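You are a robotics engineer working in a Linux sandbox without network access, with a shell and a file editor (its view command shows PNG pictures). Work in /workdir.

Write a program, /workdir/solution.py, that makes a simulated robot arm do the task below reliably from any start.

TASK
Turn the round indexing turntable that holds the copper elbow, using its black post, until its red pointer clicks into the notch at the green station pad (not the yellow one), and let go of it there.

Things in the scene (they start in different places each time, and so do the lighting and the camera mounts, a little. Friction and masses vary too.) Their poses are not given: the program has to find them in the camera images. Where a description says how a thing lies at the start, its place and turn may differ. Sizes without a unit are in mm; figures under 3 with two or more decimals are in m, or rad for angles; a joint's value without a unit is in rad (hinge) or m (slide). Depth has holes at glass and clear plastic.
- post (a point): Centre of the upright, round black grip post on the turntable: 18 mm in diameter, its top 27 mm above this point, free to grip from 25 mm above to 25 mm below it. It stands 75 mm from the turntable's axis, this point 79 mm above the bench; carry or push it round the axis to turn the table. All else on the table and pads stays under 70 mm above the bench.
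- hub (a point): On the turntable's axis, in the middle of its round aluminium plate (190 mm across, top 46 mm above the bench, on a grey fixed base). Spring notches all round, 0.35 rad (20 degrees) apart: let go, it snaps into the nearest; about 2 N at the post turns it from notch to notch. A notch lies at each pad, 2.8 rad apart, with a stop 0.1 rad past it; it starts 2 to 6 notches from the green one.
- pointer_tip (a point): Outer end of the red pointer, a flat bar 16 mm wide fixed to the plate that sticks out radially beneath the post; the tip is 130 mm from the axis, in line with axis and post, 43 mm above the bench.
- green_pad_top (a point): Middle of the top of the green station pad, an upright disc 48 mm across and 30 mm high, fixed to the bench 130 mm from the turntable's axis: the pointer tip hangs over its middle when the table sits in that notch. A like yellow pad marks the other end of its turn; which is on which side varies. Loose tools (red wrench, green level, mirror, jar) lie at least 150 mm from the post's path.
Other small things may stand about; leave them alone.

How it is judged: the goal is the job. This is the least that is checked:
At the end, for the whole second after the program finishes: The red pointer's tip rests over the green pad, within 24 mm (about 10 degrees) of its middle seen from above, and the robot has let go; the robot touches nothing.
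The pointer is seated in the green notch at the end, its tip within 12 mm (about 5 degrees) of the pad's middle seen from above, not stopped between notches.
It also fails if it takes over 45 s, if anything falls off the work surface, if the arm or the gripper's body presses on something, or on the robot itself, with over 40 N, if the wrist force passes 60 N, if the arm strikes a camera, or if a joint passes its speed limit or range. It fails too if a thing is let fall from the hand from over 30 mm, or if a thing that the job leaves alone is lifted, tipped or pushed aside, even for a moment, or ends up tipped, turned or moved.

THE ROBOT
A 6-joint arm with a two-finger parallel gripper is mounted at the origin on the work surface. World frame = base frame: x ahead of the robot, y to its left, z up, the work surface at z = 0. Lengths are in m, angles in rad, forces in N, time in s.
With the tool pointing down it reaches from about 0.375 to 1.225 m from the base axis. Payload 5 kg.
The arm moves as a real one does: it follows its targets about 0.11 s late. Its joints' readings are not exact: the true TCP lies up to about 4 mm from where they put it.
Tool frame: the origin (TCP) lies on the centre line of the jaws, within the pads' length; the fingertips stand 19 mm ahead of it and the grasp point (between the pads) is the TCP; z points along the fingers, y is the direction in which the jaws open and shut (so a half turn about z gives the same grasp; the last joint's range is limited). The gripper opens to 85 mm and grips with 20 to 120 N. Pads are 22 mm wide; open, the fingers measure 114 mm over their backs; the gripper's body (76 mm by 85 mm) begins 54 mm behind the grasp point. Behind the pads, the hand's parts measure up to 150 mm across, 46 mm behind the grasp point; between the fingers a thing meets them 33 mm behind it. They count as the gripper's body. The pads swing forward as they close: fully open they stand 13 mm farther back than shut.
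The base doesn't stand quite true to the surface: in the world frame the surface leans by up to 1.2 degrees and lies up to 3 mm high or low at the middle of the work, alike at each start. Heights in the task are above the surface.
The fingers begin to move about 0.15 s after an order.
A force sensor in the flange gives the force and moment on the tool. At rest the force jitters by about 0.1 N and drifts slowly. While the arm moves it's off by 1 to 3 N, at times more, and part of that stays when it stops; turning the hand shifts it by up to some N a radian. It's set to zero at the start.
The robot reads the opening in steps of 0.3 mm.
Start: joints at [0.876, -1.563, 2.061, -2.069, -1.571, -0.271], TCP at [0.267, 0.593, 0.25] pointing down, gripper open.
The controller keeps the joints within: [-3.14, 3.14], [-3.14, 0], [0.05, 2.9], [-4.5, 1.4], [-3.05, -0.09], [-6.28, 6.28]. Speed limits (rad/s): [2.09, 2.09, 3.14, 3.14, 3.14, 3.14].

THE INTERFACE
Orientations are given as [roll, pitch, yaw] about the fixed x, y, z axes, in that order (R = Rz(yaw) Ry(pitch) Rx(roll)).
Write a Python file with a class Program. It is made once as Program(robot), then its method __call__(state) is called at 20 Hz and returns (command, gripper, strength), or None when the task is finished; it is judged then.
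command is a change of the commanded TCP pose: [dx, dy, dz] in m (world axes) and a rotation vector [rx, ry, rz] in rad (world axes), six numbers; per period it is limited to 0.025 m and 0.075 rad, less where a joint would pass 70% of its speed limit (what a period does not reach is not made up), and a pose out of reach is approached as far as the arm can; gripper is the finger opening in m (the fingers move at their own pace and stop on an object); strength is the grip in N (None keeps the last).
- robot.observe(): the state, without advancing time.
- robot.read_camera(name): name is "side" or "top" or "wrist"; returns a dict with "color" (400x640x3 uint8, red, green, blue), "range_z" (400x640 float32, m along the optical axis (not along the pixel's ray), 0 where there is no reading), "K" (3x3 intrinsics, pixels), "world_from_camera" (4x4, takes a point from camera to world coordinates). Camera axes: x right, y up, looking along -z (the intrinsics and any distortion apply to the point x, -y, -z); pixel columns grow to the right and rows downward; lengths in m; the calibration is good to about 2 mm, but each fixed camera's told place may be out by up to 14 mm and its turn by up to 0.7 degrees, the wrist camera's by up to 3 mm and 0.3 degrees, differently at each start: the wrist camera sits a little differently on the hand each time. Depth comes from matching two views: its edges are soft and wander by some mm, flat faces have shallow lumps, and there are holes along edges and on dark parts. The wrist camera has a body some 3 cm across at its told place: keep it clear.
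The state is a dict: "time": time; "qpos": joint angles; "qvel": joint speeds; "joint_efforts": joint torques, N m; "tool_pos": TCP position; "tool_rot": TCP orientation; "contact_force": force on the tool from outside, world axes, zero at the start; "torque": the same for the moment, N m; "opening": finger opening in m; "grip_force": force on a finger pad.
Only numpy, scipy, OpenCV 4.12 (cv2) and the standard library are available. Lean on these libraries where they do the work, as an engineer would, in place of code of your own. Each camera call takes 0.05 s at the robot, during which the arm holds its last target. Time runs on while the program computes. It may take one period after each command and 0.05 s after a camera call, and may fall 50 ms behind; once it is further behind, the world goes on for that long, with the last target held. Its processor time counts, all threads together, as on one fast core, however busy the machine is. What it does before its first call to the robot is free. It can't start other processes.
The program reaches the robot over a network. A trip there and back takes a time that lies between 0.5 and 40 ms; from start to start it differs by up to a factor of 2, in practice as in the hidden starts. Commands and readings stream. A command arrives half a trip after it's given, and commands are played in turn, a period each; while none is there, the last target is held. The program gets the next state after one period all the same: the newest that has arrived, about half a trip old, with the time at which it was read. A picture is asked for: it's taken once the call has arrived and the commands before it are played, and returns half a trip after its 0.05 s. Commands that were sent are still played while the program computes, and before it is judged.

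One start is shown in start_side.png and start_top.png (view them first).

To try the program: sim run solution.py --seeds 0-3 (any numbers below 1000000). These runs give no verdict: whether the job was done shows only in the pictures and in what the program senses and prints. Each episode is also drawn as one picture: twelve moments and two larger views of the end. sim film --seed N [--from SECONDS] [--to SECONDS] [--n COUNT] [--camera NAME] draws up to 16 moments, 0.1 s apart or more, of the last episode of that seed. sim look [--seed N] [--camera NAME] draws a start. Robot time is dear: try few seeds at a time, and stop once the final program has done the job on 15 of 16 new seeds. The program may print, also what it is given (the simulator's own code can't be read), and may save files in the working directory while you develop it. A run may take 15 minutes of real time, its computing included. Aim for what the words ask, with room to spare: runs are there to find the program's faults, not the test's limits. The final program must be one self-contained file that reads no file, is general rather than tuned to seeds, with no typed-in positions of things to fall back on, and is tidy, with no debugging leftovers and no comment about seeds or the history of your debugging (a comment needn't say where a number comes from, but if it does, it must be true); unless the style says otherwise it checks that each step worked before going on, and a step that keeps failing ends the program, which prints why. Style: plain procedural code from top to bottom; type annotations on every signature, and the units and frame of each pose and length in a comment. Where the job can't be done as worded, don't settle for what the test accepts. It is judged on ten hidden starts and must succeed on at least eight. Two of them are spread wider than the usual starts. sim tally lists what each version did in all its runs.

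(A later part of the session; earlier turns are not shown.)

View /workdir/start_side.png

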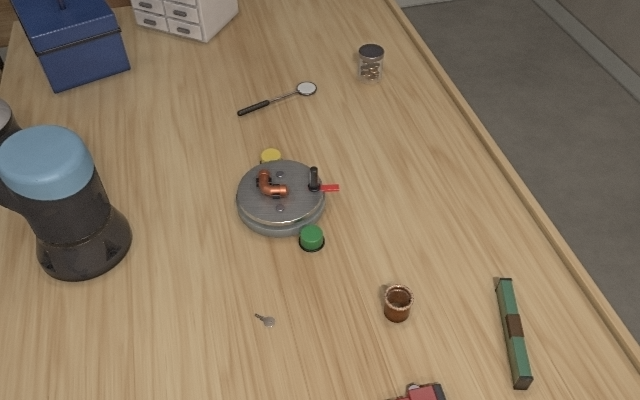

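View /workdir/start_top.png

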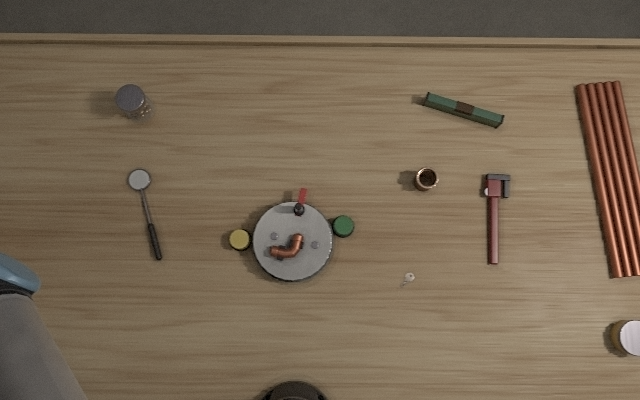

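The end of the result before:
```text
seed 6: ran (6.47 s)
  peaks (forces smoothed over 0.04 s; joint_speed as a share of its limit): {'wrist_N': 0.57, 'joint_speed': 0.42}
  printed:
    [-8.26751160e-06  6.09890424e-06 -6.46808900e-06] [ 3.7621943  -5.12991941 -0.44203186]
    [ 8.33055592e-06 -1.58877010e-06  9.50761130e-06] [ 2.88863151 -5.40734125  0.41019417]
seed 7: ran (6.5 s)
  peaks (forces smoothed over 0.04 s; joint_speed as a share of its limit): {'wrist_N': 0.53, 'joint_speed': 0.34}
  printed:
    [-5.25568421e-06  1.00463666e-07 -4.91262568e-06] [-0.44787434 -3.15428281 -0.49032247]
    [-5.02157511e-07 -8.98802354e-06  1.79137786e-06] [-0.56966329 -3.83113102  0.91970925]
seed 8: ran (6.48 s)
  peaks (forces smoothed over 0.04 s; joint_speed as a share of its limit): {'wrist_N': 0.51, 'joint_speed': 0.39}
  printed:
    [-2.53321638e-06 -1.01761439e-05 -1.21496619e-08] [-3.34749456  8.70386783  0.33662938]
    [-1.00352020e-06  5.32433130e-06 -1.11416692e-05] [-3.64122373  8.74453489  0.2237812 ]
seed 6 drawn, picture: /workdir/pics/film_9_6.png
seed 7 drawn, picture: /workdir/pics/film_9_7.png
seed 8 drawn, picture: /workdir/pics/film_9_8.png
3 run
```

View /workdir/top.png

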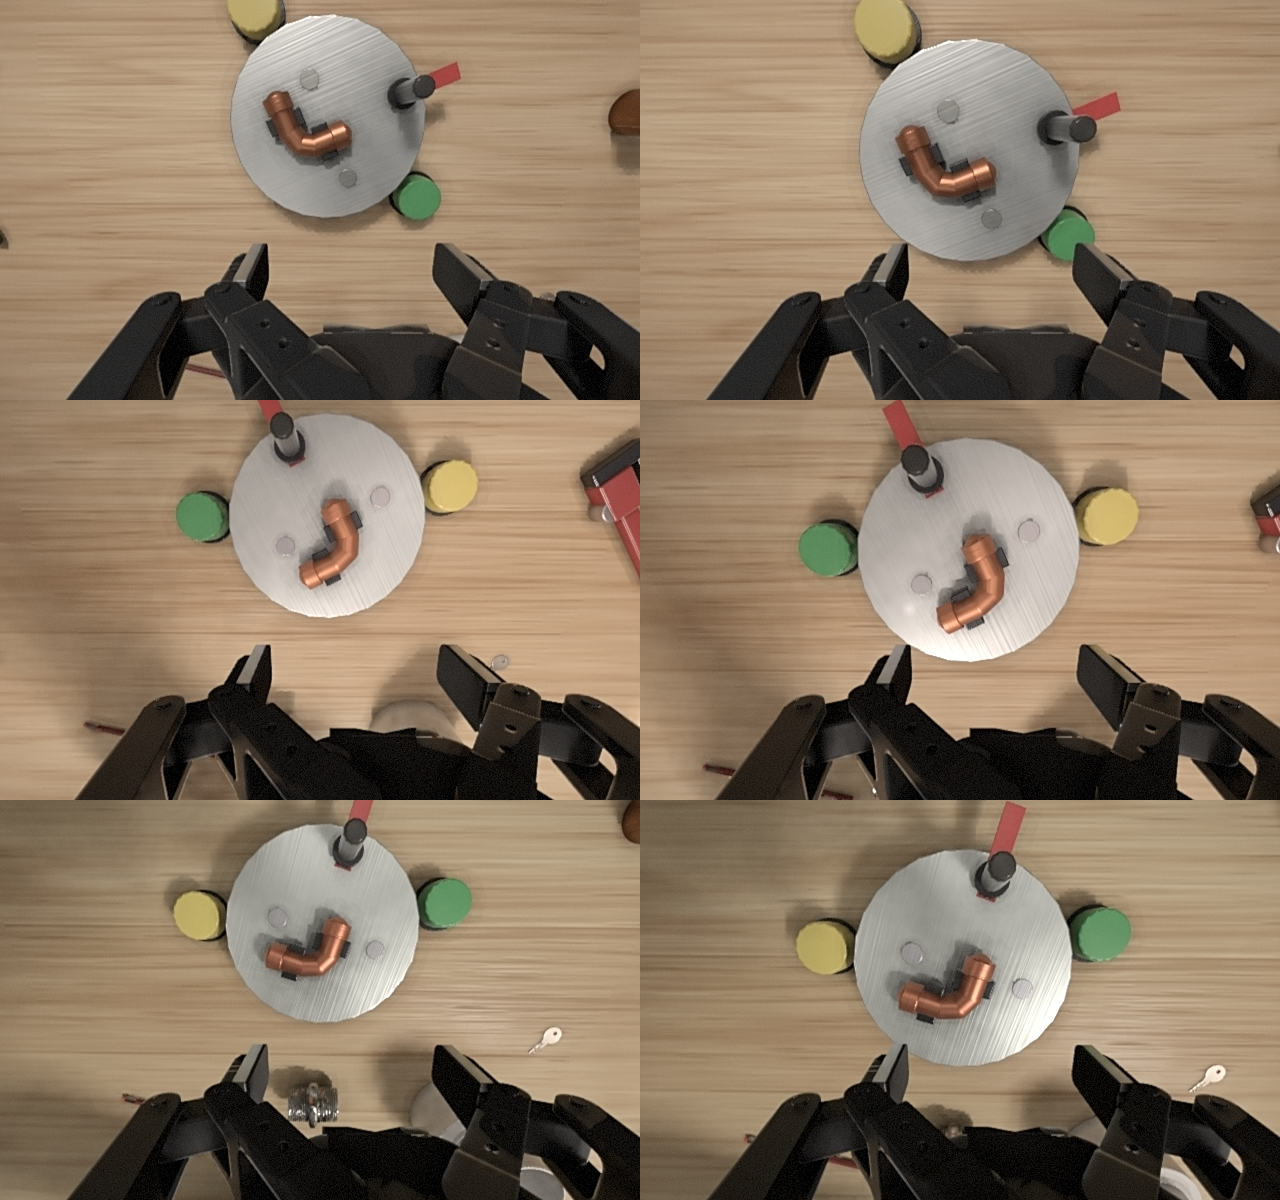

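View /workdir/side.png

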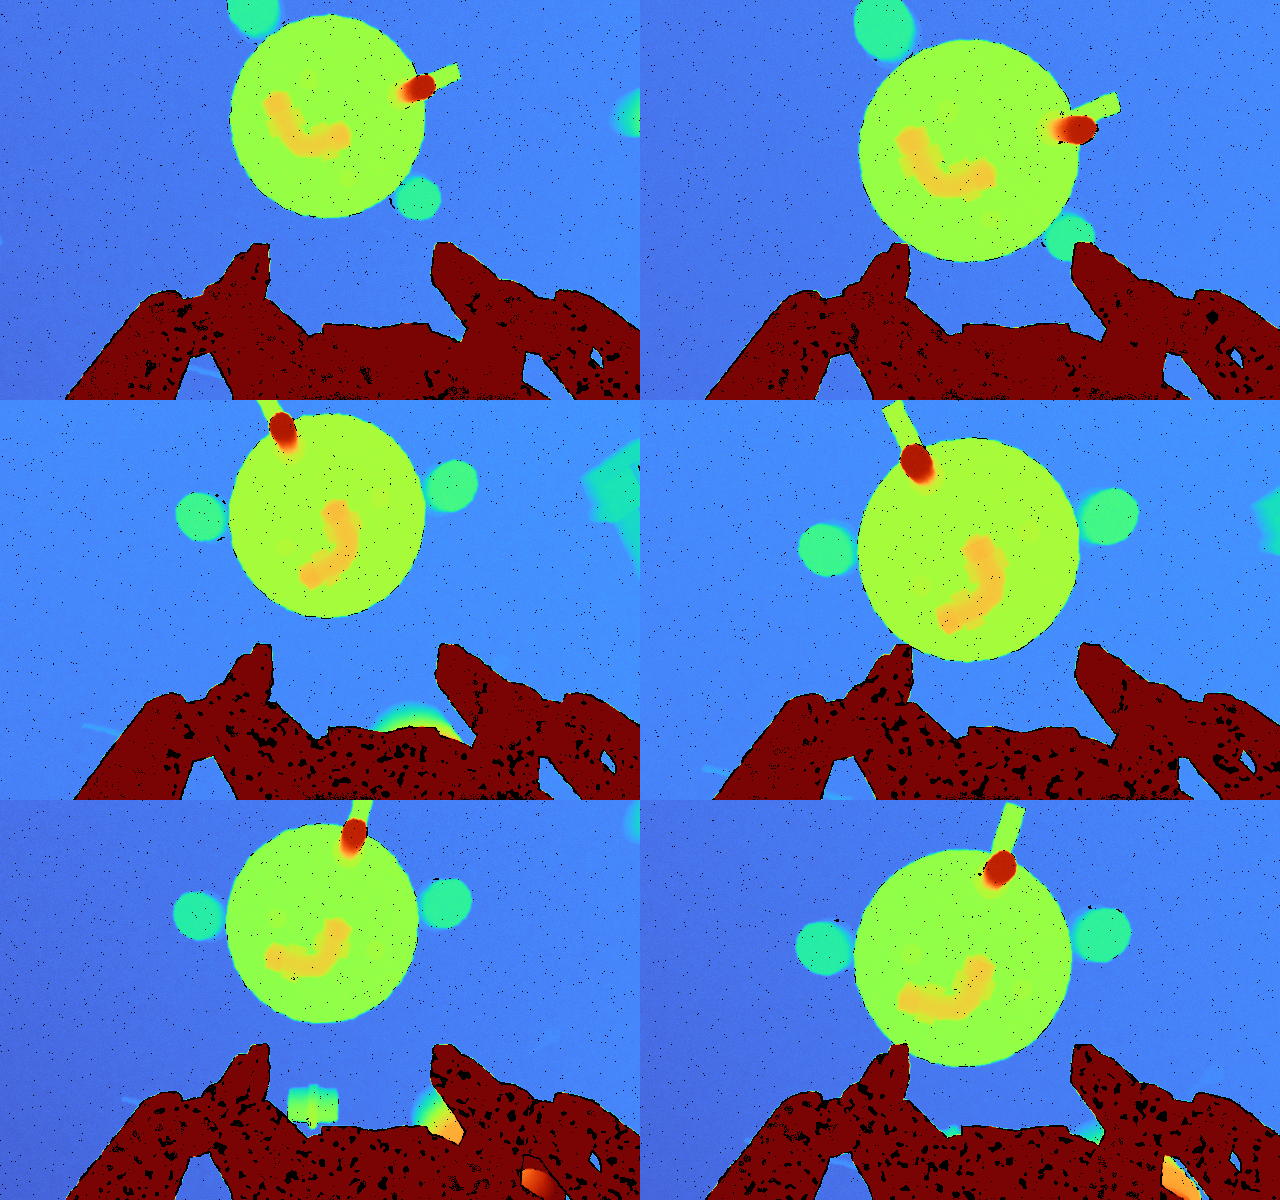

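```bash
cd /workdir; cat > solution.py <<'E'
"""Turn the indexing turntable by its post until the pointer sits in the green notch.

A fixed camera finds the turntable and the wrist camera measures it from close by. The
jaws then hold the post with a little play, one pad ahead of it and one behind, and lead
it round the axis. The play lets the post slide across the pads, so that an error in the
measured axis does not strain the turntable. The wrist camera checks the result.

Units are m, rad, N and s. Positions are in the world (base) frame. A "height" is measured
up from the bench, and a "bearing" is an angle about world z, from world x.
"""
from typing import Any, Dict, Generator, NamedTuple, Optional, Sequence, Tuple

import cv2
import numpy as np
from scipy.optimize import least_squares
from scipy.spatial.transform import Rotation

# The turntable: radii in m from its axis, heights in m above the bench.
PLATE_RADIUS = 0.095
PLATE_HEIGHT = 0.046
POST_RADIUS = 0.075
POST_TOP_HEIGHT = 0.106
POINTER_RADIUS = 0.130
POINTER_HEIGHT = 0.043
PAD_RADIUS = 0.130
PAD_HEIGHT = 0.030
POST_DIAMETER = 0.018  # m
PAD_DIAMETER = 0.048  # m

# TCP heights, m above the bench.
LOOK_HEIGHT = 0.240
HOVER_HEIGHT = 0.145  # the fingertips clear the top of the post
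GRIP_HEIGHT = 0.098  # the fingertips clear everything but the post
LOOK_SETBACK = 0.030  # m, TCP behind the axis, so that the fingers do not hide the plate

# Jaw openings, m.
JAWS_WIDE = 0.085
JAWS_CLEAR = 0.050
JAWS_LOOSE = POST_DIAMETER + 0.003
GRIP_STRENGTH = 20.0  # N

PERIOD = 0.05  # s
TRAVEL_SPEED = 0.30  # m/s, peak
APPROACH_SPEED = 0.07  # m/s, peak, beside the post
HAND_TURN_RATE = 1.1  # rad/s, peak
TABLE_TURN_RATE = 0.7  # rad/s, peak
FORCE_JUMP_LIMIT = 15.0  # N, change within FORCE_WINDOW that counts as a collision
FORCE_WINDOW = 10  # periods
SEATED_TOLERANCE = 0.045  # rad between pointer and pad: 6 mm at the tip
MAX_ATTEMPTS = 3
LAST_ATTEMPT_START = 28.0  # s, leaves time to finish the attempt

MAP_CELL = 0.002  # m, cell size of the plan view in which the plate is sought

# (TCP change: m and rotation vector in rad, world axes; jaw opening in m; grip in N)
Command = Tuple[np.ndarray, float, float]
Steps = Generator[Command, None, None]


class StepFailed(Exception):
    """A step did not have its intended result."""


class Turntable(NamedTuple):
    """The turntable as measured in one picture."""

    bench: np.ndarray  # (a, b, c) of the bench plane z = a x + b y + c; m, world
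    hub: np.ndarray  # (x, y) of the axis; m, world
    pointer: float  # rad, bearing of pointer and post from the hub
    to_green: float  # rad, signed turn from the pointer to the green pad


# ---------------------------------------------------------------- geometry

def wrap(angle: float) -> float:
    """The angle (rad) brought into -pi..pi."""
    return float((angle + np.pi) % (2 * np.pi) - np.pi)


def bearing_of(offset: np.ndarray) -> float:
    """Bearing (rad) of an (x, y) offset (m, world axes)."""
    return float(np.arctan2(offset[1], offset[0]))


def bench_z(bench: np.ndarray, xy: np.ndarray) -> np.ndarray:
    """World z (m) of the bench plane at the points xy (m, world)."""
    return xy @ bench[:2] + bench[2]


def point_by_hub(table: Turntable, radius: float, bearing: float, height: float) -> np.ndarray:
    """Point (m, world) at a radius (m) and bearing (rad) from the hub and a height (m)."""
    xy = table.hub + radius * np.array([np.cos(bearing), np.sin(bearing)])
    return np.append(xy, bench_z(table.bench, xy) + height)


# ---------------------------------------------------------------- perception

def pixel_rays(picture: Dict[str, np.ndarray]) -> np.ndarray:
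    """Each pixel's ray in world axes, scaled to 1 m along the optical axis."""
    k = picture["K"]
    rows, cols = np.indices(picture["range_z"].shape)
    rays = np.dstack([(cols - k[0, 2]) / k[0, 0], (k[1, 2] - rows) / k[1, 1], -np.ones(rows.shape)])
    return rays @ picture["world_from_camera"][:3, :3].T


def meet_level(eye: np.ndarray, rays: np.ndarray, bench: np.ndarray, height: float) -> np.ndarray:
    """(x, y) in m, world, where rays from eye (m, world) come down to a height (m)."""
    drop = eye[2] - bench_z(bench, eye[:2]) - height
    reach = drop / (rays[..., :2] @ bench[:2] - rays[..., 2])
    return eye[:2] + reach[..., None] * rays[..., :2]


def fit_bench(points: np.ndarray) -> np.ndarray:
    """Bench plane (see Turntable) through the points (m, world) that lie near z = 0."""
    bench = np.zeros(3)
    for band in (0.040, 0.015, 0.008, 0.004):  # m either side of the plane
        near = points[np.abs(points[:, 2] - bench_z(bench, points[:, :2])) < band]
        if len(near) < 200:
            raise StepFailed("the bench is not in view")
        bench = np.linalg.lstsq(np.c_[near[:, :2], np.ones(len(near))], near[:, 2], rcond=None)[0]
    return bench


def search_plate(raised_xy: np.ndarray, cell_size: float) -> np.ndarray:
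    """Rough hub (m, world): the best match of a lone disc to the points at plate height.

    raised_xy (m, world) are those points, which lie about cell_size (m) apart.
    """
    if len(raised_xy) < 500:
        raise StepFailed("nothing stands as high as the plate")
    corner = raised_xy.min(axis=0) - 2 * PLATE_RADIUS
    cells = np.rint((raised_xy - corner) / cell_size).astype(int)
    plan = np.zeros(cells.max(axis=0) + int(2 * PLATE_RADIUS / cell_size), np.float32)
    plan[cells[:, 0], cells[:, 1]] = 1.0
    plan = cv2.morphologyEx(plan, cv2.MORPH_CLOSE, np.ones((3, 3), np.uint8))

    half = int(1.25 * PLATE_RADIUS / cell_size)
    radius = np.hypot(*np.mgrid[-half:half + 1, -half:half + 1]) * cell_size
    disc = radius < PLATE_RADIUS
    surround = ~disc & (radius < half * cell_size)
    score = cv2.filter2D(plan, -1, (disc / disc.sum() - surround / surround.sum()).astype(np.float32))
    if score.max() < 0.6:
        raise StepFailed("no round plate is in view")
    return corner + cell_size * np.array(np.unravel_index(score.argmax(), score.shape))


def fit_plate_rim(outline_xy: np.ndarray, hub: np.ndarray) -> np.ndarray:
    """Hub (m, world) refined by a circle through the outline points (m, world) near the rim."""
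    rim = outline_xy[np.abs(np.linalg.norm(outline_xy - hub, axis=1) - PLATE_RADIUS) < 0.010]
    if len(rim) < 100:
        raise StepFailed("the rim of the plate is not in view")

    def off_circle(circle: np.ndarray) -> np.ndarray:
        """Distance (m) of the rim points from the circle (x, y, radius; m, world)."""
        return np.linalg.norm(rim - circle[:2], axis=1) - circle[2]

    circle = least_squares(off_circle, [*hub, PLATE_RADIUS], loss="cauchy", f_scale=0.001).x
    if abs(circle[2] - PLATE_RADIUS) > 0.007:
        raise StepFailed(f"the plate seen is {2000 * circle[2]:.0f} mm across")
    return circle[:2]


def largest_blob(mask: np.ndarray, name: str) -> np.ndarray:
    """Mask of the largest connected patch of an image mask."""
    count, labels, stats, _ = cv2.connectedComponentsWithStats(mask.astype(np.uint8))
    if count < 2 or stats[1:, cv2.CC_STAT_AREA].max() < 12:
        raise StepFailed(f"the {name} is not in view")
    return labels == 1 + stats[1:, cv2.CC_STAT_AREA].argmax()


def measure_turntable(picture: Dict[str, np.ndarray]) -> Turntable:
    """Find the plate by its shape, then the pointer and the green pad by their colours."""
    eye = picture["world_from_camera"][:3, 3]  # m, world
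    rays = pixel_rays(picture)
    depth = cv2.medianBlur(picture["range_z"], 5)  # m; the filter fills the small holes
    points = eye + rays * depth[..., None]  # m, world
    bench = fit_bench(points[::5, ::5][depth[::5, ::5] > 0])
    height = np.where(depth > 0, points[..., 2] - bench_z(bench, points[..., :2]), -1.0)  # m

    # The plate with its load: above the pads, below the grip.
    raised = (height > (PAD_HEIGHT + PLATE_HEIGHT) / 2) & (height < GRIP_HEIGHT - 0.020)
    plate_xy = meet_level(eye, rays, bench, PLATE_HEIGHT)
    hub = search_plate(plate_xy[raised], MAP_CELL)
    outlines, _ = cv2.findContours(raised.astype(np.uint8), cv2.RETR_EXTERNAL, cv2.CHAIN_APPROX_NONE)
    cols, rows = np.concatenate(outlines)[:, 0].T
    hub = fit_plate_rim(plate_xy[rows, cols], hub)

    hue, saturation, value = cv2.split(cv2.cvtColor(picture["color"], cv2.COLOR_RGB2HSV))
    radius = np.linalg.norm(plate_xy - hub, axis=2)  # m from the axis, at plate height
    beside_plate = (radius > PLATE_RADIUS) & (height > 0.015) & (value > 30)

    red = ((hue < 7) | (hue > 170)) & (saturation > 80)
    bar = largest_blob(red & beside_plate & (radius < POINTER_RADIUS + 0.005), "red pointer")
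    pointer = bearing_of(meet_level(eye, rays[bar], bench, POINTER_HEIGHT).mean(axis=0) - hub)

    green = (hue > 45) & (hue < 90) & (saturation > 55)
    disc = largest_blob(green & beside_plate & (radius < PAD_RADIUS + PAD_DIAMETER), "green pad")
    pad_xy = meet_level(eye, rays[disc], bench, PAD_HEIGHT)
    pad, pad_half_width = cv2.minEnclosingCircle(pad_xy.astype(np.float32))  # m, world
    if (abs(np.linalg.norm(pad - hub) - PAD_RADIUS) > 0.015
            or abs(2 * pad_half_width - PAD_DIAMETER) > 0.020):
        raise StepFailed("the green patch beside the plate is not the pad")
    return Turntable(bench, hub, pointer, wrap(bearing_of(pad - hub) - pointer))


def look(robot: Any, cameras: Sequence[str]) -> Turntable:
    """Measure the turntable with the first of the cameras that shows it."""
    faults = []
    for camera in cameras:
        try:
            return measure_turntable(robot.read_camera(camera))
        except StepFailed as fault:
            faults.append(f"{camera} camera: {fault}")
    raise StepFailed("; ".join(faults))


# ---------------------------------------------------------------- motion

def ease(duration: float) -> np.ndarray:
    """Progress from 0 to 1, period by period, of a smooth move.

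    The move peaks at the speed that would cover it in duration (s).
    """
    periods = max(4, int(np.ceil(np.pi / 2 * duration / PERIOD)))
    return 0.5 - 0.5 * np.cos(np.linspace(0.0, np.pi, periods + 1))


def hold(jaws: float, duration: float) -> Steps:
    """Keep the TCP target for duration (s), with the jaws ordered to an opening (m)."""
    for _ in range(round(duration / PERIOD)):
        yield np.zeros(6), jaws, GRIP_STRENGTH


def follow(robot: Any, changes: np.ndarray, jaws: float) -> Steps:
    """Play TCP changes (m and rad, world axes) and come to rest; back off from a collision.

    jaws is the opening (m). The force is compared with recent readings, as its zero drifts.
    """
    forces = []  # N, world axes
    for i, change in enumerate(changes):
        forces.append(np.array(robot.observe()["contact_force"]))
        jump = np.linalg.norm(forces[-1] - forces[max(0, i - FORCE_WINDOW)])
        if jump > FORCE_JUMP_LIMIT:
            for played in changes[max(0, i - FORCE_WINDOW):i][::-1]:
                yield -played, jaws, GRIP_STRENGTH
            yield from hold(jaws, 0.3)
            raise StepFailed(f"the hand met a force of {jump:.0f} N")
        yield change, jaws, GRIP_STRENGTH
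    yield from hold(jaws, 0.3)


def pose_error(robot: Any, position: np.ndarray, yaw: float) -> np.ndarray:
    """TCP change (m and rad, world axes) to position (m, world), pointing down at yaw (rad)."""
    state = robot.observe()
    turn = Rotation.from_euler("xyz", [np.pi, 0.0, yaw]) * Rotation.from_euler("xyz", state["tool_rot"]).inv()
    return np.r_[position - state["tool_pos"], turn.as_rotvec()]


def move_to(robot: Any, position: np.ndarray, yaw: float, speed: float, jaws: float) -> Steps:
    """Go straight to position (m, world) and yaw (rad) at speed (m/s), with an opening (m)."""
    error = pose_error(robot, position, yaw)
    for _ in range(MAX_ATTEMPTS):
        duration = max(np.linalg.norm(error[:3]) / speed, np.linalg.norm(error[3:]) / HAND_TURN_RATE)
        yield from follow(robot, np.outer(np.diff(ease(duration)), error), jaws)
        error = pose_error(robot, position, yaw)
        if np.linalg.norm(error[:3]) < 0.0015 and np.linalg.norm(error[3:]) < 0.02:
            return
    raise StepFailed(f"the arm does not reach {np.round(position, 3)} m")


def set_jaws(robot: Any, jaws: float) -> Generator[Command, None, float]:
    """Order an opening (m), wait until the fingers stand still and return their opening (m)."""
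    yield from hold(jaws, 0.3)
    for _ in range(15):
        before = robot.observe()["opening"]
        yield from hold(jaws, 0.1)
        if abs(robot.observe()["opening"] - before) < 0.0005:
            break
    return float(robot.observe()["opening"])


# ---------------------------------------------------------------- the job

def inspect(robot: Any, table: Turntable) -> Generator[Command, None, Turntable]:
    """Measure the turntable from above, facing midway between the pointer and the green pad."""
    yaw = table.pointer + table.to_green / 2  # rad; the camera sits on the tool's +x side
    viewpoint = point_by_hub(table, -LOOK_SETBACK, yaw, LOOK_HEIGHT)
    yield from move_to(robot, viewpoint, yaw, TRAVEL_SPEED, JAWS_WIDE)
    return look(robot, ["wrist"] * MAX_ATTEMPTS)


def take_post(robot: Any, table: Turntable) -> Steps:
    """Come down round the post, feel it between the jaws, and give it a little play."""
    hover = point_by_hub(table, POST_RADIUS, table.pointer, HOVER_HEIGHT)
    grip = point_by_hub(table, POST_RADIUS, table.pointer, GRIP_HEIGHT)
    yield from move_to(robot, hover, table.pointer, TRAVEL_SPEED, JAWS_CLEAR)
    yield from move_to(robot, grip, table.pointer, APPROACH_SPEED, JAWS_CLEAR)
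    opening = yield from set_jaws(robot, POST_DIAMETER / 2)
    if abs(opening - POST_DIAMETER) > 0.004:
        raise StepFailed(f"the jaws closed to {1000 * opening:.1f} mm, not on the post")
    yield from set_jaws(robot, JAWS_LOOSE)


def turn_to_green(robot: Any, table: Turntable) -> Steps:
    """Lead the post round the axis to the green pad, the hand turning with the plate."""
    bearings = table.pointer + table.to_green * ease(abs(table.to_green) / TABLE_TURN_RATE)
    # Rows of TCP position (m, world) and turn about the world axes (rad).
    path = np.array([[*point_by_hub(table, POST_RADIUS, b, GRIP_HEIGHT), 0.0, 0.0, b] for b in bearings])
    yield from follow(robot, np.diff(path, axis=0), JAWS_LOOSE)
    shortfall = np.linalg.norm(path[-1, :3] - robot.observe()["tool_pos"])  # m
    if shortfall > 0.004:
        raise StepFailed(f"the turn ended {1000 * shortfall:.0f} mm off its goal")


def let_go(robot: Any, table: Turntable) -> Steps:
    """Open the jaws and rise straight up, clear of the post."""
    opening = yield from set_jaws(robot, JAWS_CLEAR)
    if opening < JAWS_CLEAR - 0.010:
        raise StepFailed("the jaws do not open")
    state = robot.observe()
    xy = np.array(state["tool_pos"][:2])  # m, world
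    above = np.append(xy, bench_z(table.bench, xy) + HOVER_HEIGHT)
    yield from move_to(robot, above, state["tool_rot"][2], 2 * APPROACH_SPEED, JAWS_CLEAR)


def run_job(robot: Any) -> Steps:
    """Find the turntable, then turn it and look again until the pointer is seated."""
    try:
        table = look(robot, ["top", "top", "side"])
        table = yield from inspect(robot, table)
        for attempt in range(1, MAX_ATTEMPTS + 1):
            print(f"attempt {attempt}: {np.degrees(table.to_green):+.1f} degrees to turn")
            try:
                yield from take_post(robot, table)
                yield from turn_to_green(robot, table)
                table = table._replace(pointer=table.pointer + table.to_green, to_green=0.0)
            except StepFailed as fault:
                print(f"attempt {attempt} failed: {fault}")
            yield from let_go(robot, table)
            table = yield from inspect(robot, table)
            miss = 1000 * POINTER_RADIUS * abs(table.to_green)  # mm, at the tip
            if abs(table.to_green) < SEATED_TOLERANCE:
                print(f"done: the pointer is seated, {miss:.1f} mm from the green pad's middle")
                return
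            if robot.observe()["time"] > LAST_ATTEMPT_START:
                break
        raise StepFailed(f"the pointer is still {miss:.0f} mm from the green pad's middle")
    except StepFailed as fault:
        print(f"giving up: {fault}")


class Program:
    """Hands out the job's commands, one each period."""

    def __init__(self, robot: Any) -> None:
        self.steps = run_job(robot)

    def __call__(self, state: Dict[str, Any]) -> Optional[Command]:
        return next(self.steps, None)
E
cat > t.py <<'E'
import pickle,glob,time,numpy as np,solution as S
for f in sorted(glob.glob('data/*.pkl')):
    d=pickle.load(open(f,'rb'))
    for k in ('top','side','a','b','w0','w1'):
        if k in d:
            t=time.time()
            try:
                T=S.measure_turntable(d[k]);print(f[5:12],k,T.bench.round(4),T.hub.round(4),round(T.pointer,3),'notches',round(T.to_green/.35,3),round(time.time()-t,2))
            except S.StepFailed as e: print(f[5:12],k,e)
E
python3 t.py
```

```text
c0_2550 top [ 0.0062 -0.0194  0.0036] [ 0.4777 -0.1578] 0.034 notches 3.973 0.07
c0_2550 side [ 0.0114 -0.022  -0.0157] [ 0.4855 -0.1502] 0.003 notches 4.123 0.06
c1_2557 top [ 0.0131 -0.0091  0.0024] [0.4612 0.0543] -0.495 notches 4.953 0.06
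c1_2557 side the green pad is not in view
c2_2560 top [ 0.0055 -0.0011 -0.0107] [0.5434 0.0149] 0.487 notches 3.955 0.05
c2_2560 side [ 0.0034 -0.0134 -0.0109] [ 0.5552 -0.0107] 0.507 notches 4.021 0.06
c3_2565 top [ 0.0058 -0.0095  0.004 ] [ 0.5428 -0.1333] -0.908 notches -3.068 0.05
c3_2565 side [-0.0016 -0.006  -0.0042] [ 0.5298 -0.1337] -0.886 notches -3.097 0.06
c4_2861 top [ 0.0077 -0.0111 -0.0114] [ 0.5665 -0.0122] -0.873 notches 5.053 0.06
c4_2861 side [ 0.011  -0.0052  0.0027] [ 0.5613 -0.0117] -0.851 notches 4.918 0.06
c5_2877 top [ 0.0045 -0.0105 -0.0135] [0.5276 0.1058] -0.317 notches -4.051 0.05
c5_2877 side [ 0.0024 -0.0057 -0.0062] [0.529  0.1025] -0.276 notches -4.126 0.05
w179922 top [ 0.017  -0.0126 -0.0099] [0.5631 0.0177] -1.165 notches -3.035 0.04
w179922 a [ 0.0006 -0.0068  0.0018] [0.5625 0.023 ] -1.177 notches -2.997 0.04
w179922 b [ 0.0005 -0.0069  0.0021] [0.5629 0.0229] -1.175 notches -2.991 0.03
w179922 top [ 0.0107 -0.0201 -0.0056] [ 0.5046 -0.0579] 0.481 notches 2.972 0.05
w179922 a [ 0.0031 -0.0032  0.0034] [ 0.5079 -0.0493] 0.471 notches 2.982 0.04
w179922 b [ 0.0029 -0.0033  0.0035] [ 0.5084 -0.0495] 0.462 notches 2.972 0.04
w179922 top [ 0.0089 -0.0122 -0.0006] [0.4649 0.0022] -0.296 notches -2.991 0.05
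w179922 a [ 0.0032 -0.0078 -0.0003] [0.4616 0.0147] -0.314 notches -2.961 0.04
w179922 b [ 0.0031 -0.008  -0.0001] [0.4618 0.0148] -0.31 notches -2.965 0.04
```

```bash
cd /workdir; sed -i '/^POST_TOP_HEIGHT/d' solution.py; cat > dbg.py <<'E'
import re
s=open('solution.py').read()
s=s.replace("        return next(self.steps, None)","""        c=next(self.steps, None)
        self.n=getattr(self,'n',0)+1
        if state['tool_pos'][2]<0.125 and self.n%3==0: print(round(state['time'],2),state['tool_pos'].round(4),round(state['tool_rot'][2],2),state['contact_force'].round(1),round(state['opening'],4),round(state['grip_force'],1))
        return c""")
open('sol_dbg.py','w').write(s)
E
python3 dbg.py; sim run sol_dbg.py --seeds 3-4
```

```text
seed 3: ran (15.42 s)
  peaks (forces smoothed over 0.04 s; joint_speed as a share of its limit): {'wrist_N': 6.91, 'joint_speed': 0.42}
  printed:
    attempt 1: +79.2 degrees to turn
    6.67 [ 0.5522 -0.1418  0.12  ] 0.04 [ 1.  -1.6  0.2] 0.05 0.0
    6.82 [ 0.5521 -0.1418  0.1112] 0.04 [ 0.4 -2.6  0. ] 0.05 0.0
    6.97 [ 0.5521 -0.1418  0.1051] 0.04 [ 0.7 -1.8 -0.2] 0.05 0.0
    7.12 [ 0.5521 -0.1418  0.1025] 0.04 [ 0.6 -2.3 -0.2] 0.05 0.0
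    7.27 [ 0.5521 -0.1418  0.1023] 0.04 [ 0.7 -2.4  0.2] 0.05 0.0
    7.42 [ 0.5521 -0.1418  0.1023] 0.04 [ 0.4 -2.3 -0. ] 0.05 0.0
    7.57 [ 0.5521 -0.1418  0.1023] 0.04 [ 0.5 -2.5 -0.4] 0.0381 0.0
    7.72 [ 0.5522 -0.1419  0.1024] 0.04 [ -2.  -11.1   5.5] 0.0171 25.8
    7.87 [ 0.5522 -0.1419  0.1024] 0.04 [-0.7 -3.7  2.1] 0.0171 25.3
    8.02 [ 0.5522 -0.1419  0.1023] 0.04 [ 0.2 -2.5  0.3] 0.0207 0.0
    8.17 [ 0.5521 -0.1418  0.1023] 0.04 [ 0.4 -2.3 -0.2] 0.0209 0.0
    8.32 [ 0.5521 -0.1418  0.1023] 0.04 [ 0.2 -2.9 -0.1] 0.0209 0.0
    8.47 [ 0.5521 -0.1412  0.1023] 0.05 [ 0.5 -2.8  0.1] 0.0209 0.1
    8.62 [ 0.552  -0.1397  0.1023] 0.07 [-0.3 -3.5 -0.8] 0.0209 0.6
    8.77 [ 0.5517 -0.137   0.1023] 0.11 [-0.6 -4.  -1. ] 0.0209 1.0
    8.92 [ 0.5512 -0.1332  0.1022] 0.16 [-0.3 -5.  -1.3] 0.0209 0.9
    9.07 [ 0.5503 -0.1285  0.1022] 0.22 [ 1.  -1.9 -0.7] 0.0209 0.2
    9.22 [ 0.549  -0.1231  0.1022] 0.29 [-2.8  2.3  2.5] 0.0209 3.8
    9.37 [ 0.5469 -0.1171  0.1022] 0.38 [ 0.  -1.8 -0.3] 0.0209 0.0
    9.52 [ 0.544  -0.1109  0.1022] 0.47 [ 1.  -4.6 -0.9] 0.0209 1.0
    9.67 [ 0.5403 -0.1045  0.1021] 0.57 [ 0.9 -2.8  0.1] 0.0209 0.3
    9.82 [ 0.5359 -0.0982  0.1021] 0.67 [-1.8  1.4  1. ] 0.0209 1.6
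    9.97 [ 0.5308 -0.0925  0.1021] 0.77 [ 2.5 -5.2 -1.6] 0.0209 1.8
    10.12 [ 0.5252 -0.0874  0.1021] 0.88 [ 0.6 -2.4 -2.3] 0.0209 0.9
    10.27 [ 0.5193 -0.0828  0.102 ] 0.97 [ 1.2 -1.6 -0. ] 0.0209 0.0
    10.42 [ 0.5133 -0.0791  0.1019] 1.07 [-0.7 -1.2 -1.1] 0.0209 0.0
    10.57 [ 0.5076 -0.0764  0.102 ] 1.15 [ 1.3 -1.3 -1.7] 0.0209 0.8
    10.72 [ 0.5023 -0.0742  0.102 ] 1.23 [ 2.  -2.  -2.4] 0.0209 0.8
    10.87 [ 0.4976 -0.0727  0.1019] 1.3 [-0.  -0.2 -1. ] 0.0209 0.0
    11.02 [ 0.4936 -0.0716  0.1018] 1.35 [ 0.1 -0.2 -0.2] 0.0209 0.0
    11.17 [ 0.4908 -0.071   0.1018] 1.39 [-0.2  0.2 -0.8] 0.0209 0.1
    11.32 [ 0.4891 -0.0707  0.1018] 1.41 [-1.  -0.1 -0.9] 0.0209 0.0
    11.47 [ 0.4884 -0.0706  0.1018] 1.42 [-0.5  0.4 -0.6] 0.0209 0.0
    11.62 [ 0.4883 -0.0706  0.1018] 1.42 [-0.4 -0.1 -0.3] 0.0209 0.0
    11.77 [ 0.4883 -0.0706  0.1018] 1.42 [-0.3 -0.2 -0.6] 0.0209 0.0
    11.92 [ 0.4883 -0.0706  0.1018] 1.42 [-0.1  0.2 -0.6] 0.0332 0.0
    12.07 [ 0.4883 -0.0706  0.1018] 1.42 [-0.4 -0.  -0.7] 0.05 0.0
    12.22 [ 0.4883 -0.0706  0.1019] 1.42 [-0.5 -0.  -0.9] 0.05 0.0
    12.37 [ 0.4881 -0.0705  0.1058] 1.42 [-0.7  0.1 -1.7] 0.05 0.0
    12.52 [ 0.4882 -0.0706  0.1207] 1.42 [-0.4 -0.6 -0.8] 0.05 0.0
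    done: the pointer is seated, 2.1 mm from the green pad's middle
seed 4: ran (14.39 s)
  peaks (forces smoothed over 0.04 s; joint_speed as a share of its limit): {'wrist_N': 6.83, 'joint_speed': 0.37}
  printed:
    attempt 1: -79.5 degrees to turn
    5.47 [0.6051 0.0842 0.1243] -0.33 [ 1.7  6.5 -0.4] 0.05 0.0
    5.62 [0.605  0.0842 0.1145] -0.33 [1.3 7.2 0.3] 0.05 0.0
    5.78 [0.605  0.0842 0.1057] -0.33 [0.7 6.5 1. ] 0.05 0.0
    5.92 [0.605  0.0842 0.0995] -0.33 [ 1.   6.4 -0.1] 0.05 0.0
    6.08 [0.6049 0.0841 0.0969] -0.33 [1.4 7.  0.1] 0.05 0.0
    6.22 [0.605  0.0841 0.0967] -0.33 [1.5 7.4 0.7] 0.05 0.0
    6.38 [0.605  0.0842 0.0967] -0.33 [1.1 7.1 0.1] 0.05 0.0
    6.53 [0.605  0.0842 0.0967] -0.33 [ 1.4  6.8 -0.1] 0.0381 0.0
    6.67 [0.6051 0.0842 0.0968] -0.33 [-0.5 15.1  5.1] 0.0174 25.9
    6.83 [0.6051 0.0842 0.0968] -0.33 [0.8 8.5 2.8] 0.0174 25.7
    6.97 [0.605  0.0842 0.0967] -0.33 [1.6 6.7 0.2] 0.0207 0.0
    7.12 [0.605  0.0842 0.0967] -0.33 [1.6 6.8 0.2] 0.0209 0.0
    7.28 [0.605  0.0841 0.0967] -0.33 [1.3 7.  0.4] 0.0209 0.0
    7.42 [0.6048 0.0836 0.0967] -0.34 [1.3 7.3 0.2] 0.0209 0.0
    7.58 [0.6043 0.0821 0.0967] -0.36 [1.5 8.8 0.5] 0.0209 0.6
    7.72 [0.6032 0.0796 0.0967] -0.4 [2.4 9.8 0.4] 0.0209 1.0
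    7.88 [0.6017 0.0762 0.0968] -0.45 [ 3.4 10.1  0.5] 0.0209 1.0
    8.03 [0.5995 0.0719 0.0968] -0.51 [1.9 8.9 0.8] 0.0209 0.2
    8.18 [0.5965 0.0671 0.0968] -0.59 [0.6 6.8 1.6] 0.0209 2.1
    8.32 [0.5928 0.0619 0.0968] -0.67 [ 3.1  9.1 -0. ] 0.0209 0.0
    8.47 [0.5882 0.0568 0.0969] -0.77 [ 4.1 10.9 -0.2] 0.0209 1.1
    8.62 [0.5828 0.0517 0.0968] -0.86 [ 3.8  8.5 -0.2] 0.0209 0.3
    8.78 [0.5767 0.047  0.0968] -0.97 [4.7 8.  1. ] 0.0209 0.3
    8.93 [0.5702 0.0429 0.0969] -1.07 [ 6.4 10.7 -0.1] 0.0209 0.5
    9.07 [0.5633 0.0396 0.0969] -1.17 [6.7 9.4 0.4] 0.0209 0.8
    9.22 [0.5562 0.037  0.0969] -1.27 [7.3 7.2 0.4] 0.0209 0.0
    9.38 [0.5494 0.0353 0.0968] -1.36 [6.8 8.3 0.8] 0.0209 0.0
    9.53 [0.5431 0.0342 0.0969] -1.45 [ 9.6  8.3 -0.7] 0.0209 1.0
    9.68 [0.5374 0.0338 0.0968] -1.53 [ 9.1  8.4 -0. ] 0.0209 0.7
    9.82 [0.5324 0.0337 0.0968] -1.59 [7.7 6.5 0.1] 0.0209 0.0
    9.97 [0.5284 0.0339 0.0967] -1.65 [4.6 7.6 1.1] 0.0209 1.5
    10.12 [0.5255 0.0342 0.0967] -1.69 [7.9 7.4 0.3] 0.0209 0.0
    10.28 [0.5237 0.0344 0.0968] -1.71 [ 7.6  7.2 -0.1] 0.0209 0.0
    10.43 [0.523  0.0345 0.0968] -1.72 [ 8.1  7.1 -0.2] 0.0209 0.0
    10.57 [0.5229 0.0345 0.0968] -1.72 [7.9 7.  0.5] 0.0209 0.0
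    10.72 [0.5229 0.0345 0.0968] -1.72 [7.7 6.7 0.4] 0.0209 0.0
    10.88 [0.5229 0.0345 0.0968] -1.72 [7.9 6.8 0.2] 0.0332 0.0
    11.03 [0.5229 0.0345 0.0968] -1.72 [7.8 6.9 0.1] 0.05 0.0
    11.18 [0.5229 0.0345 0.0968] -1.72 [8.2 6.9 0.1] 0.05 0.0
    11.32 [0.5227 0.0345 0.1007] -1.72 [ 7.4  7.  -2.1] 0.05 0.0
    11.47 [0.5228 0.0345 0.1156] -1.72 [ 8.9  8.  -1.4] 0.05 0.0
    done: the pointer is seated, 0.8 mm from the green pad's middle
seed 3 drawn, picture: /workdir/pics/film_11_3.png
seed 4 drawn, picture: /workdir/pics/film_11_4.png
2 run
```

View /workdir/pics/film_11_3.png

```bash
cd /workdir; sim film --seed 4 --from 5 --to 12.5 --n 9 --camera wrist
```

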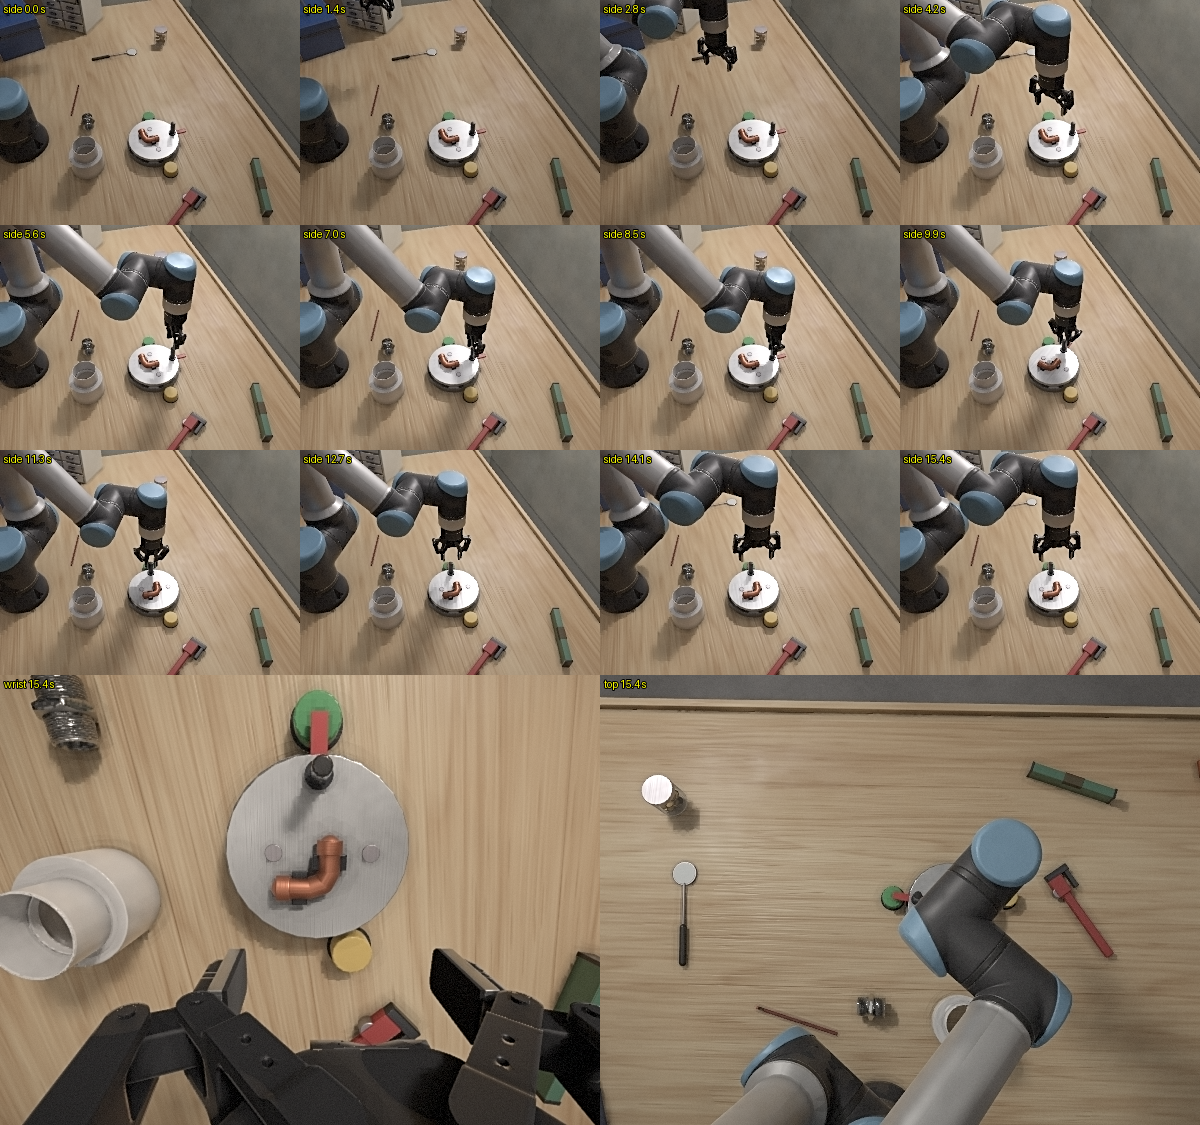

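```text
picture: /workdir/pics/part_0_4.png
```

View /workdir/pics/part_0_4.png

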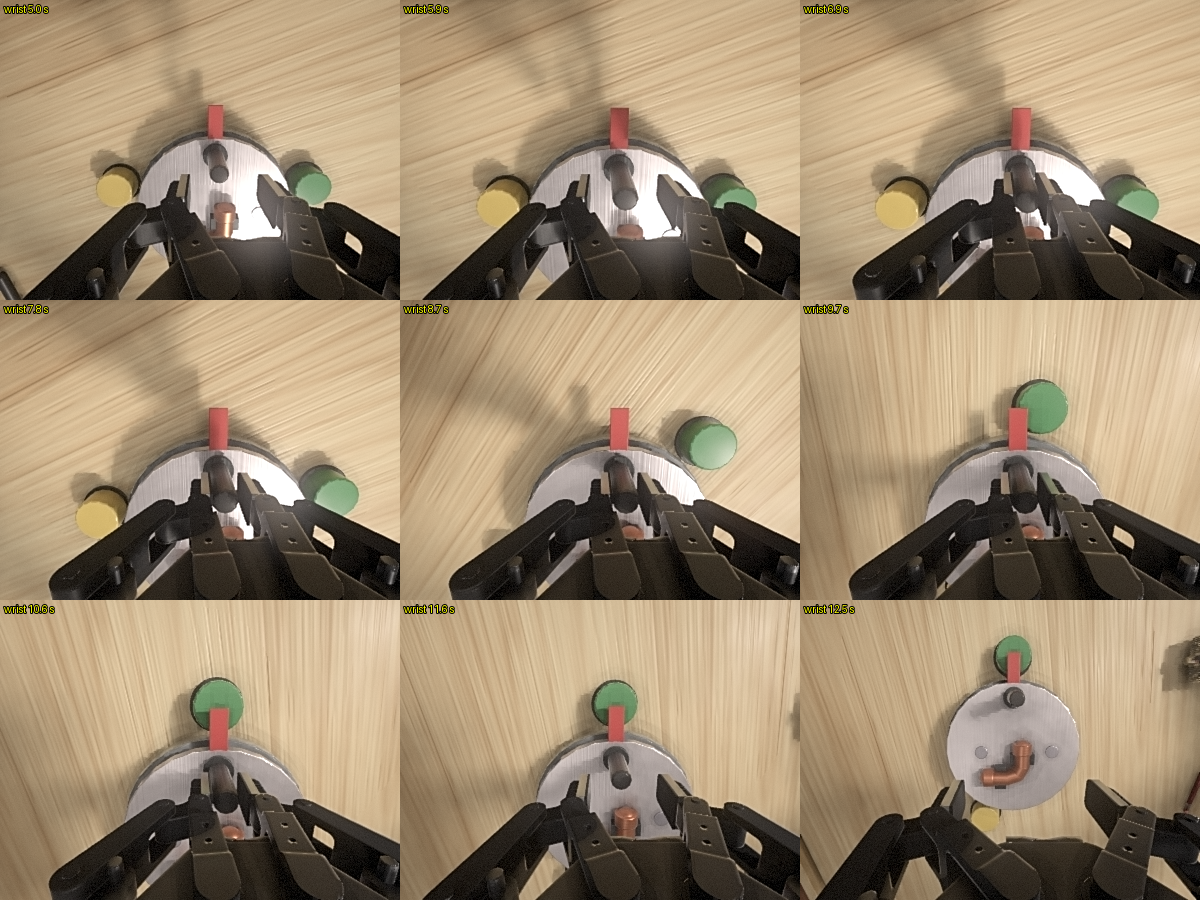

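```bash
cd /workdir; python3 - <<'E'
s=open('solution.py').read()
def rep(a,b):
    global s
    assert s.count(a)==1,a
    s=s.replace(a,b)
rep('''    hue, saturation, value = cv2.split(cv2.cvtColor(picture["color"], cv2.COLOR_RGB2HSV))
''','''    # Glare adds white, which changes hue and chroma far less than saturation.
    hue = cv2.cvtColor(picture["color"], cv2.COLOR_RGB2HSV)[..., 0]  # 0..180
    chroma = np.ptp(picture["color"], axis=2)  # 0..255
''')
rep(" & (height > 0.015) & (value > 30)"," & (height > PAD_HEIGHT / 2)")
rep("((hue < 7) | (hue > 170)) & (saturation > 80)","((hue < 8) | (hue > 168)) & (chroma > 28)")
rep("(hue > 45) & (hue < 90) & (saturation > 55)","(hue > 42) & (hue < 90) & (chroma > 16)")
rep('''    viewpoint = point_by_hub(table, -LOOK_SETBACK, yaw, LOOK_HEIGHT)
    yield from move_to(robot, viewpoint, yaw, TRAVEL_SPEED, JAWS_WIDE)
    return look(robot, ["wrist"] * MAX_ATTEMPTS)
''','''    viewpoint = point_by_hub(table, -LOOK_SETBACK, yaw, LOOK_HEIGHT)  # m, world
    sideways = np.array([-np.sin(yaw), np.cos(yaw), 0.0])
    for shift in LOOK_SHIFTS:
        yield from move_to(robot, viewpoint + shift * sideways, yaw, TRAVEL_SPEED, JAWS_WIDE)
        try:
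            return measure_turntable(robot.read_camera("wrist"))
        except StepFailed as fault:
            print(f"wrist camera: {fault}")
    raise StepFailed("the wrist camera cannot measure the turntable")
''')
a=s.index("def look("); b=s.index("# ---------------------------------------------------------------- motion")
s=s[:a]+s[b:]
rep('''def inspect(''','''def locate(robot: Any) -> Turntable:
    """Measure the turntable roughly, with the first fixed camera that shows it."""
    for camera in ("top", "side") * MAX_ATTEMPTS:
        try:
            return measure_turntable(robot.read_camera(camera))
        except StepFailed as fault:
            print(f"{camera} camera: {fault}")
    raise StepFailed("the fixed cameras cannot find the turntable")


def inspect(''')
rep('look(robot, ["top", "top", "side"])','locate(robot)')
rep("Optional, Sequence, Tuple","Optional, Tuple")
rep('''hide the plate
''','''hide the plate
LOOK_SHIFTS = (0.0, 0.070, -0.070)  # m sideways; another viewpoint moves the glare
''')
rep("point_by_hub(table, POST_RADIUS, table.pointer, HOVER_HEIGHT)","point_by_hub(table, POST_RADIUS, table.pointer, HOVER_HEIGHT)  # m, world")
rep("point_by_hub(table, POST_RADIUS, table.pointer, GRIP_HEIGHT)","point_by_hub(table, POST_RADIUS, table.pointer, GRIP_HEIGHT)  # m, world")
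rep("bench_z(table.bench, xy) + HOVER_HEIGHT)","bench_z(table.bench, xy) + HOVER_HEIGHT)  # m, world")
rep("meet_level(eye, rays, bench, PLATE_HEIGHT)","meet_level(eye, rays, bench, PLATE_HEIGHT)  # m, world")
rep("meet_level(eye, rays[disc], bench, PAD_HEIGHT)","meet_level(eye, rays[disc], bench, PAD_HEIGHT)  # m, world")
rep("search_plate(raised_xy: np.ndarray, cell_size: float)","search_plate(raised_xy: np.ndarray)")
rep('''the best match of a lone disc to the points at plate height.

    raised_xy (m, world) are those points, which lie about cell_size (m) apart.
    """''','''where a lone disc best matches the raised points (m, world)."""''')
rep("plate_xy[raised], MAP_CELL)","plate_xy[raised])")
s=s.replace("cell_size","MAP_CELL")
rep("- 2 * PLATE_RADIUS\n","- 2 * PLATE_RADIUS  # m, world\n")
rep("half + 1]) * MAP_CELL","half + 1]) * MAP_CELL  # m")
rep('''    half = int(1.25 * PLATE_RADIUS / MAP_CELL)''','''    half = int(1.25 * PLATE_RADIUS / MAP_CELL)  # cells''')
rep('''    if len(raised_xy) < 500:''','''    raised_xy = raised_xy[np.linalg.norm(raised_xy, axis=1) < ARM_REACH]
    if len(raised_xy) < 500:''')
rep("PERIOD = 0.05  # s\n","PERIOD = 0.05  # s\nARM_REACH = 1.225  # m from the base axis\n")
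open('solution.py','w').write(s)
E
python3 t.py
cat > t2.py <<'E'
# colour stress test on saved frames
import pickle,glob,numpy as np,solution as S
for name,fn in dict(dark=lambda c:c*.5,bright=lambda c:c*1.5,glare=lambda c:c*.7+np.array([110,105,98]),warm=lambda c:c*[1.1,1,.85],cool=lambda c:c*[.88,1,1.15]).items():
  e=[];bad=0
  for f in sorted(glob.glob('data/*.pkl')):
    d=pickle.load(open(f,'rb'))
    for k in ('top','a','b'):
        if k in d:
            r=S.measure_turntable(d[k]);p=dict(d[k]);p['color']=np.clip(fn(p['color'].astype(float)),0,255).astype(np.uint8)
            try: T=S.measure_turntable(p);e.append(abs(T.to_green-r.to_green))
            except S.StepFailed as x: bad+=1;print(k,x)
  print(name,bad,len(e),round(max(e),3))
E
python3 t2.py
python3 - <<'E'
s=open('/workdir/solution.py').read()
# fault injection: first wrist look fails; first grasp misses; second turn stops a notch short
s=s.replace('''            return measure_turntable(robot.read_camera("wrist"))''','''            N[0]+=1
            if N[0]==1: raise StepFailed("injected")
            return measure_turntable(robot.read_camera("wrist"))''').replace("MAX_ATTEMPTS = 3","MAX_ATTEMPTS = 3\nN=[0]")
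s=s.replace("                yield from take_post(robot, table)","""                if attempt==1: table=table._replace(hub=table.hub+0.035*np.array([np.cos(table.pointer),np.sin(table.pointer)]))
                if attempt==2: table=table._replace(to_green=table.to_green-0.35*np.sign(table.to_green))
                yield from take_post(robot, table)""")
open('/workdir/sol_fault.py','w').write(s)
E
sim run sol_fault.py --seeds 1
```

```text
c0_2550 top [ 0.0062 -0.0194  0.0036] [ 0.4777 -0.1578] 0.029 notches 3.989 0.09
c0_2550 side [ 0.0114 -0.022  -0.0157] [ 0.4855 -0.1502] 0.068 notches 3.928 0.07
c1_2557 top [ 0.0131 -0.0091  0.0024] [0.4612 0.0543] -0.497 notches 4.929 0.07
c1_2557 side [ 0.0175 -0.0065 -0.0056] [0.4625 0.059 ] -0.471 notches 4.862 0.07
c2_2560 top [ 0.0055 -0.0011 -0.0107] [0.5434 0.0149] 0.489 notches 3.948 0.07
c2_2560 side [ 0.0034 -0.0134 -0.0109] [ 0.5552 -0.0107] 0.507 notches 4.041 0.07
c3_2565 top [ 0.0058 -0.0095  0.004 ] [ 0.5428 -0.1333] -0.91 notches -3.068 0.07
c3_2565 side [-0.0016 -0.006  -0.0042] [ 0.5298 -0.1337] -0.882 notches -3.108 0.08
c4_2861 top [ 0.0077 -0.0111 -0.0114] [ 0.5665 -0.0122] -0.872 notches 5.049 0.06
c4_2861 side [ 0.011  -0.0052  0.0027] [ 0.5613 -0.0117] -0.847 notches 4.92 0.07
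c5_2877 top [ 0.0045 -0.0105 -0.0135] [0.5276 0.1058] -0.322 notches -4.047 0.07
c5_2877 side [ 0.0024 -0.0057 -0.0062] [0.529  0.1025] -0.271 notches -4.139 0.07
w179922 top [ 0.017  -0.0126 -0.0099] [0.5631 0.0177] -1.165 notches -3.001 0.06
w179922 a [ 0.0006 -0.0068  0.0018] [0.5625 0.023 ] -1.179 notches -2.973 0.05
w179922 b [ 0.0005 -0.0069  0.0021] [0.5629 0.0229] -1.174 notches -2.999 0.06
w179922 top [ 0.0107 -0.0201 -0.0056] [ 0.5046 -0.0579] 0.482 notches 2.971 0.07
w179922 a [ 0.0031 -0.0032  0.0034] [ 0.5079 -0.0493] 0.471 notches 2.98 0.06
w179922 b [ 0.0029 -0.0033  0.0035] [ 0.5084 -0.0495] 0.463 notches 2.962 0.06
w179922 top [ 0.0089 -0.0122 -0.0006] [0.4649 0.0022] -0.297 notches -2.984 0.07
w179922 a [ 0.0032 -0.0078 -0.0003] [0.4616 0.0147] -0.313 notches -2.949 0.05
w179922 b [ 0.0031 -0.008  -0.0001] [0.4618 0.0148] -0.31 notches -2.961 0.05
top the green pad is not in view
top the green pad is not in view
dark 2 13 0.022
bright 0 15 0.01
glare 0 15 0.015
warm 0 15 0.025
cool 0 15 0.01
seed 1: ran (27.92 s)
  peaks (forces smoothed over 0.04 s; joint_speed as a share of its limit): {'wrist_N': 6.34, 'joint_speed': 0.39}
  printed:
    wrist camera: injected
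    attempt 1: +81.1 degrees to turn
    attempt 1 failed: the jaws closed to 9.0 mm, not on the post
    attempt 2: +80.2 degrees to turn
    attempt 3: +19.7 degrees to turn
    done: the pointer is seated, 0.1 mm from the green pad's middle
seed 1 drawn, picture: /workdir/pics/film_12_1.png
1 run
```

```bash
cd /workdir; cat > t3.py <<'E'
import pickle,glob,numpy as np,cv2,solution as S
for f in sorted(glob.glob('data/*.pkl')):
    d=pickle.load(open(f,'rb'))
    for k in ('top','a'):
        if k in d:
            p=d[k];T=S.measure_turntable(p);eye=p['world_from_camera'][:3,3];r=S.pixel_rays(p)
            hsv=cv2.cvtColor(p['color'],cv2.COLOR_RGB2HSV);ch=np.ptp(p['color'],axis=2);o=[]
            for rad,b,h,w in((.13,T.pointer+T.to_green,.03,.018),(.118,T.pointer,.043,.005)):
                m=np.linalg.norm(S.meet_level(eye,r,T.bench,h)-S.point_by_hub(T,rad,b,h)[:2],axis=2)<w
                o+=[np.percentile((hsv[m][:,0].astype(int)+30)%180-30,[5,95]).round(),np.percentile(ch[m],[5,50]).round(),np.median(hsv[m][:,2])]
            print(k,*o)
            if k=='top':
                q=dict(p);q['color']=(p['color']*.5).astype(np.uint8)
                try:S.measure_turntable(q)
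                except Exception as e:print('   ',e)
E
python3 t3.py
```

```text
top [61. 64.] [38. 44.] 123.0 [2. 3.] [69. 72.] 127.5
top [59. 63.] [26. 30.] 95.0 [2. 4.] [57. 59.] 98.0
    the green pad is not in view
top [61. 63.] [40. 45.] 125.0 [2. 4.] [62. 66.] 112.0
top [59. 64.] [28. 34.] 98.0 [1. 2.] [62. 64.] 112.0
top [62. 65.] [36. 43.] 114.0 [1. 3.] [60. 64.] 118.0
top [61. 63.] [32. 37.] 107.0 [2. 3.] [68. 72.] 127.0
top [63. 65.] [36. 41.] 116.0 [1. 3.] [72. 74.] 136.0
a [62. 63.] [50. 51.] 133.0 [1. 1.] [97. 98.] 164.0
top [58. 60.] [29. 31.] 101.0 [2. 3.] [61. 65.] 123.5
    the green pad is not in view
a [60. 61.] [45. 46.] 138.0 [1. 2.] [88. 91.] 155.0
top [60. 64.] [35. 41.] 115.0 [2. 3.] [64. 67.] 123.0
a [61. 62.] [49. 51.] 150.0 [1. 2.] [87. 88.] 173.0
```

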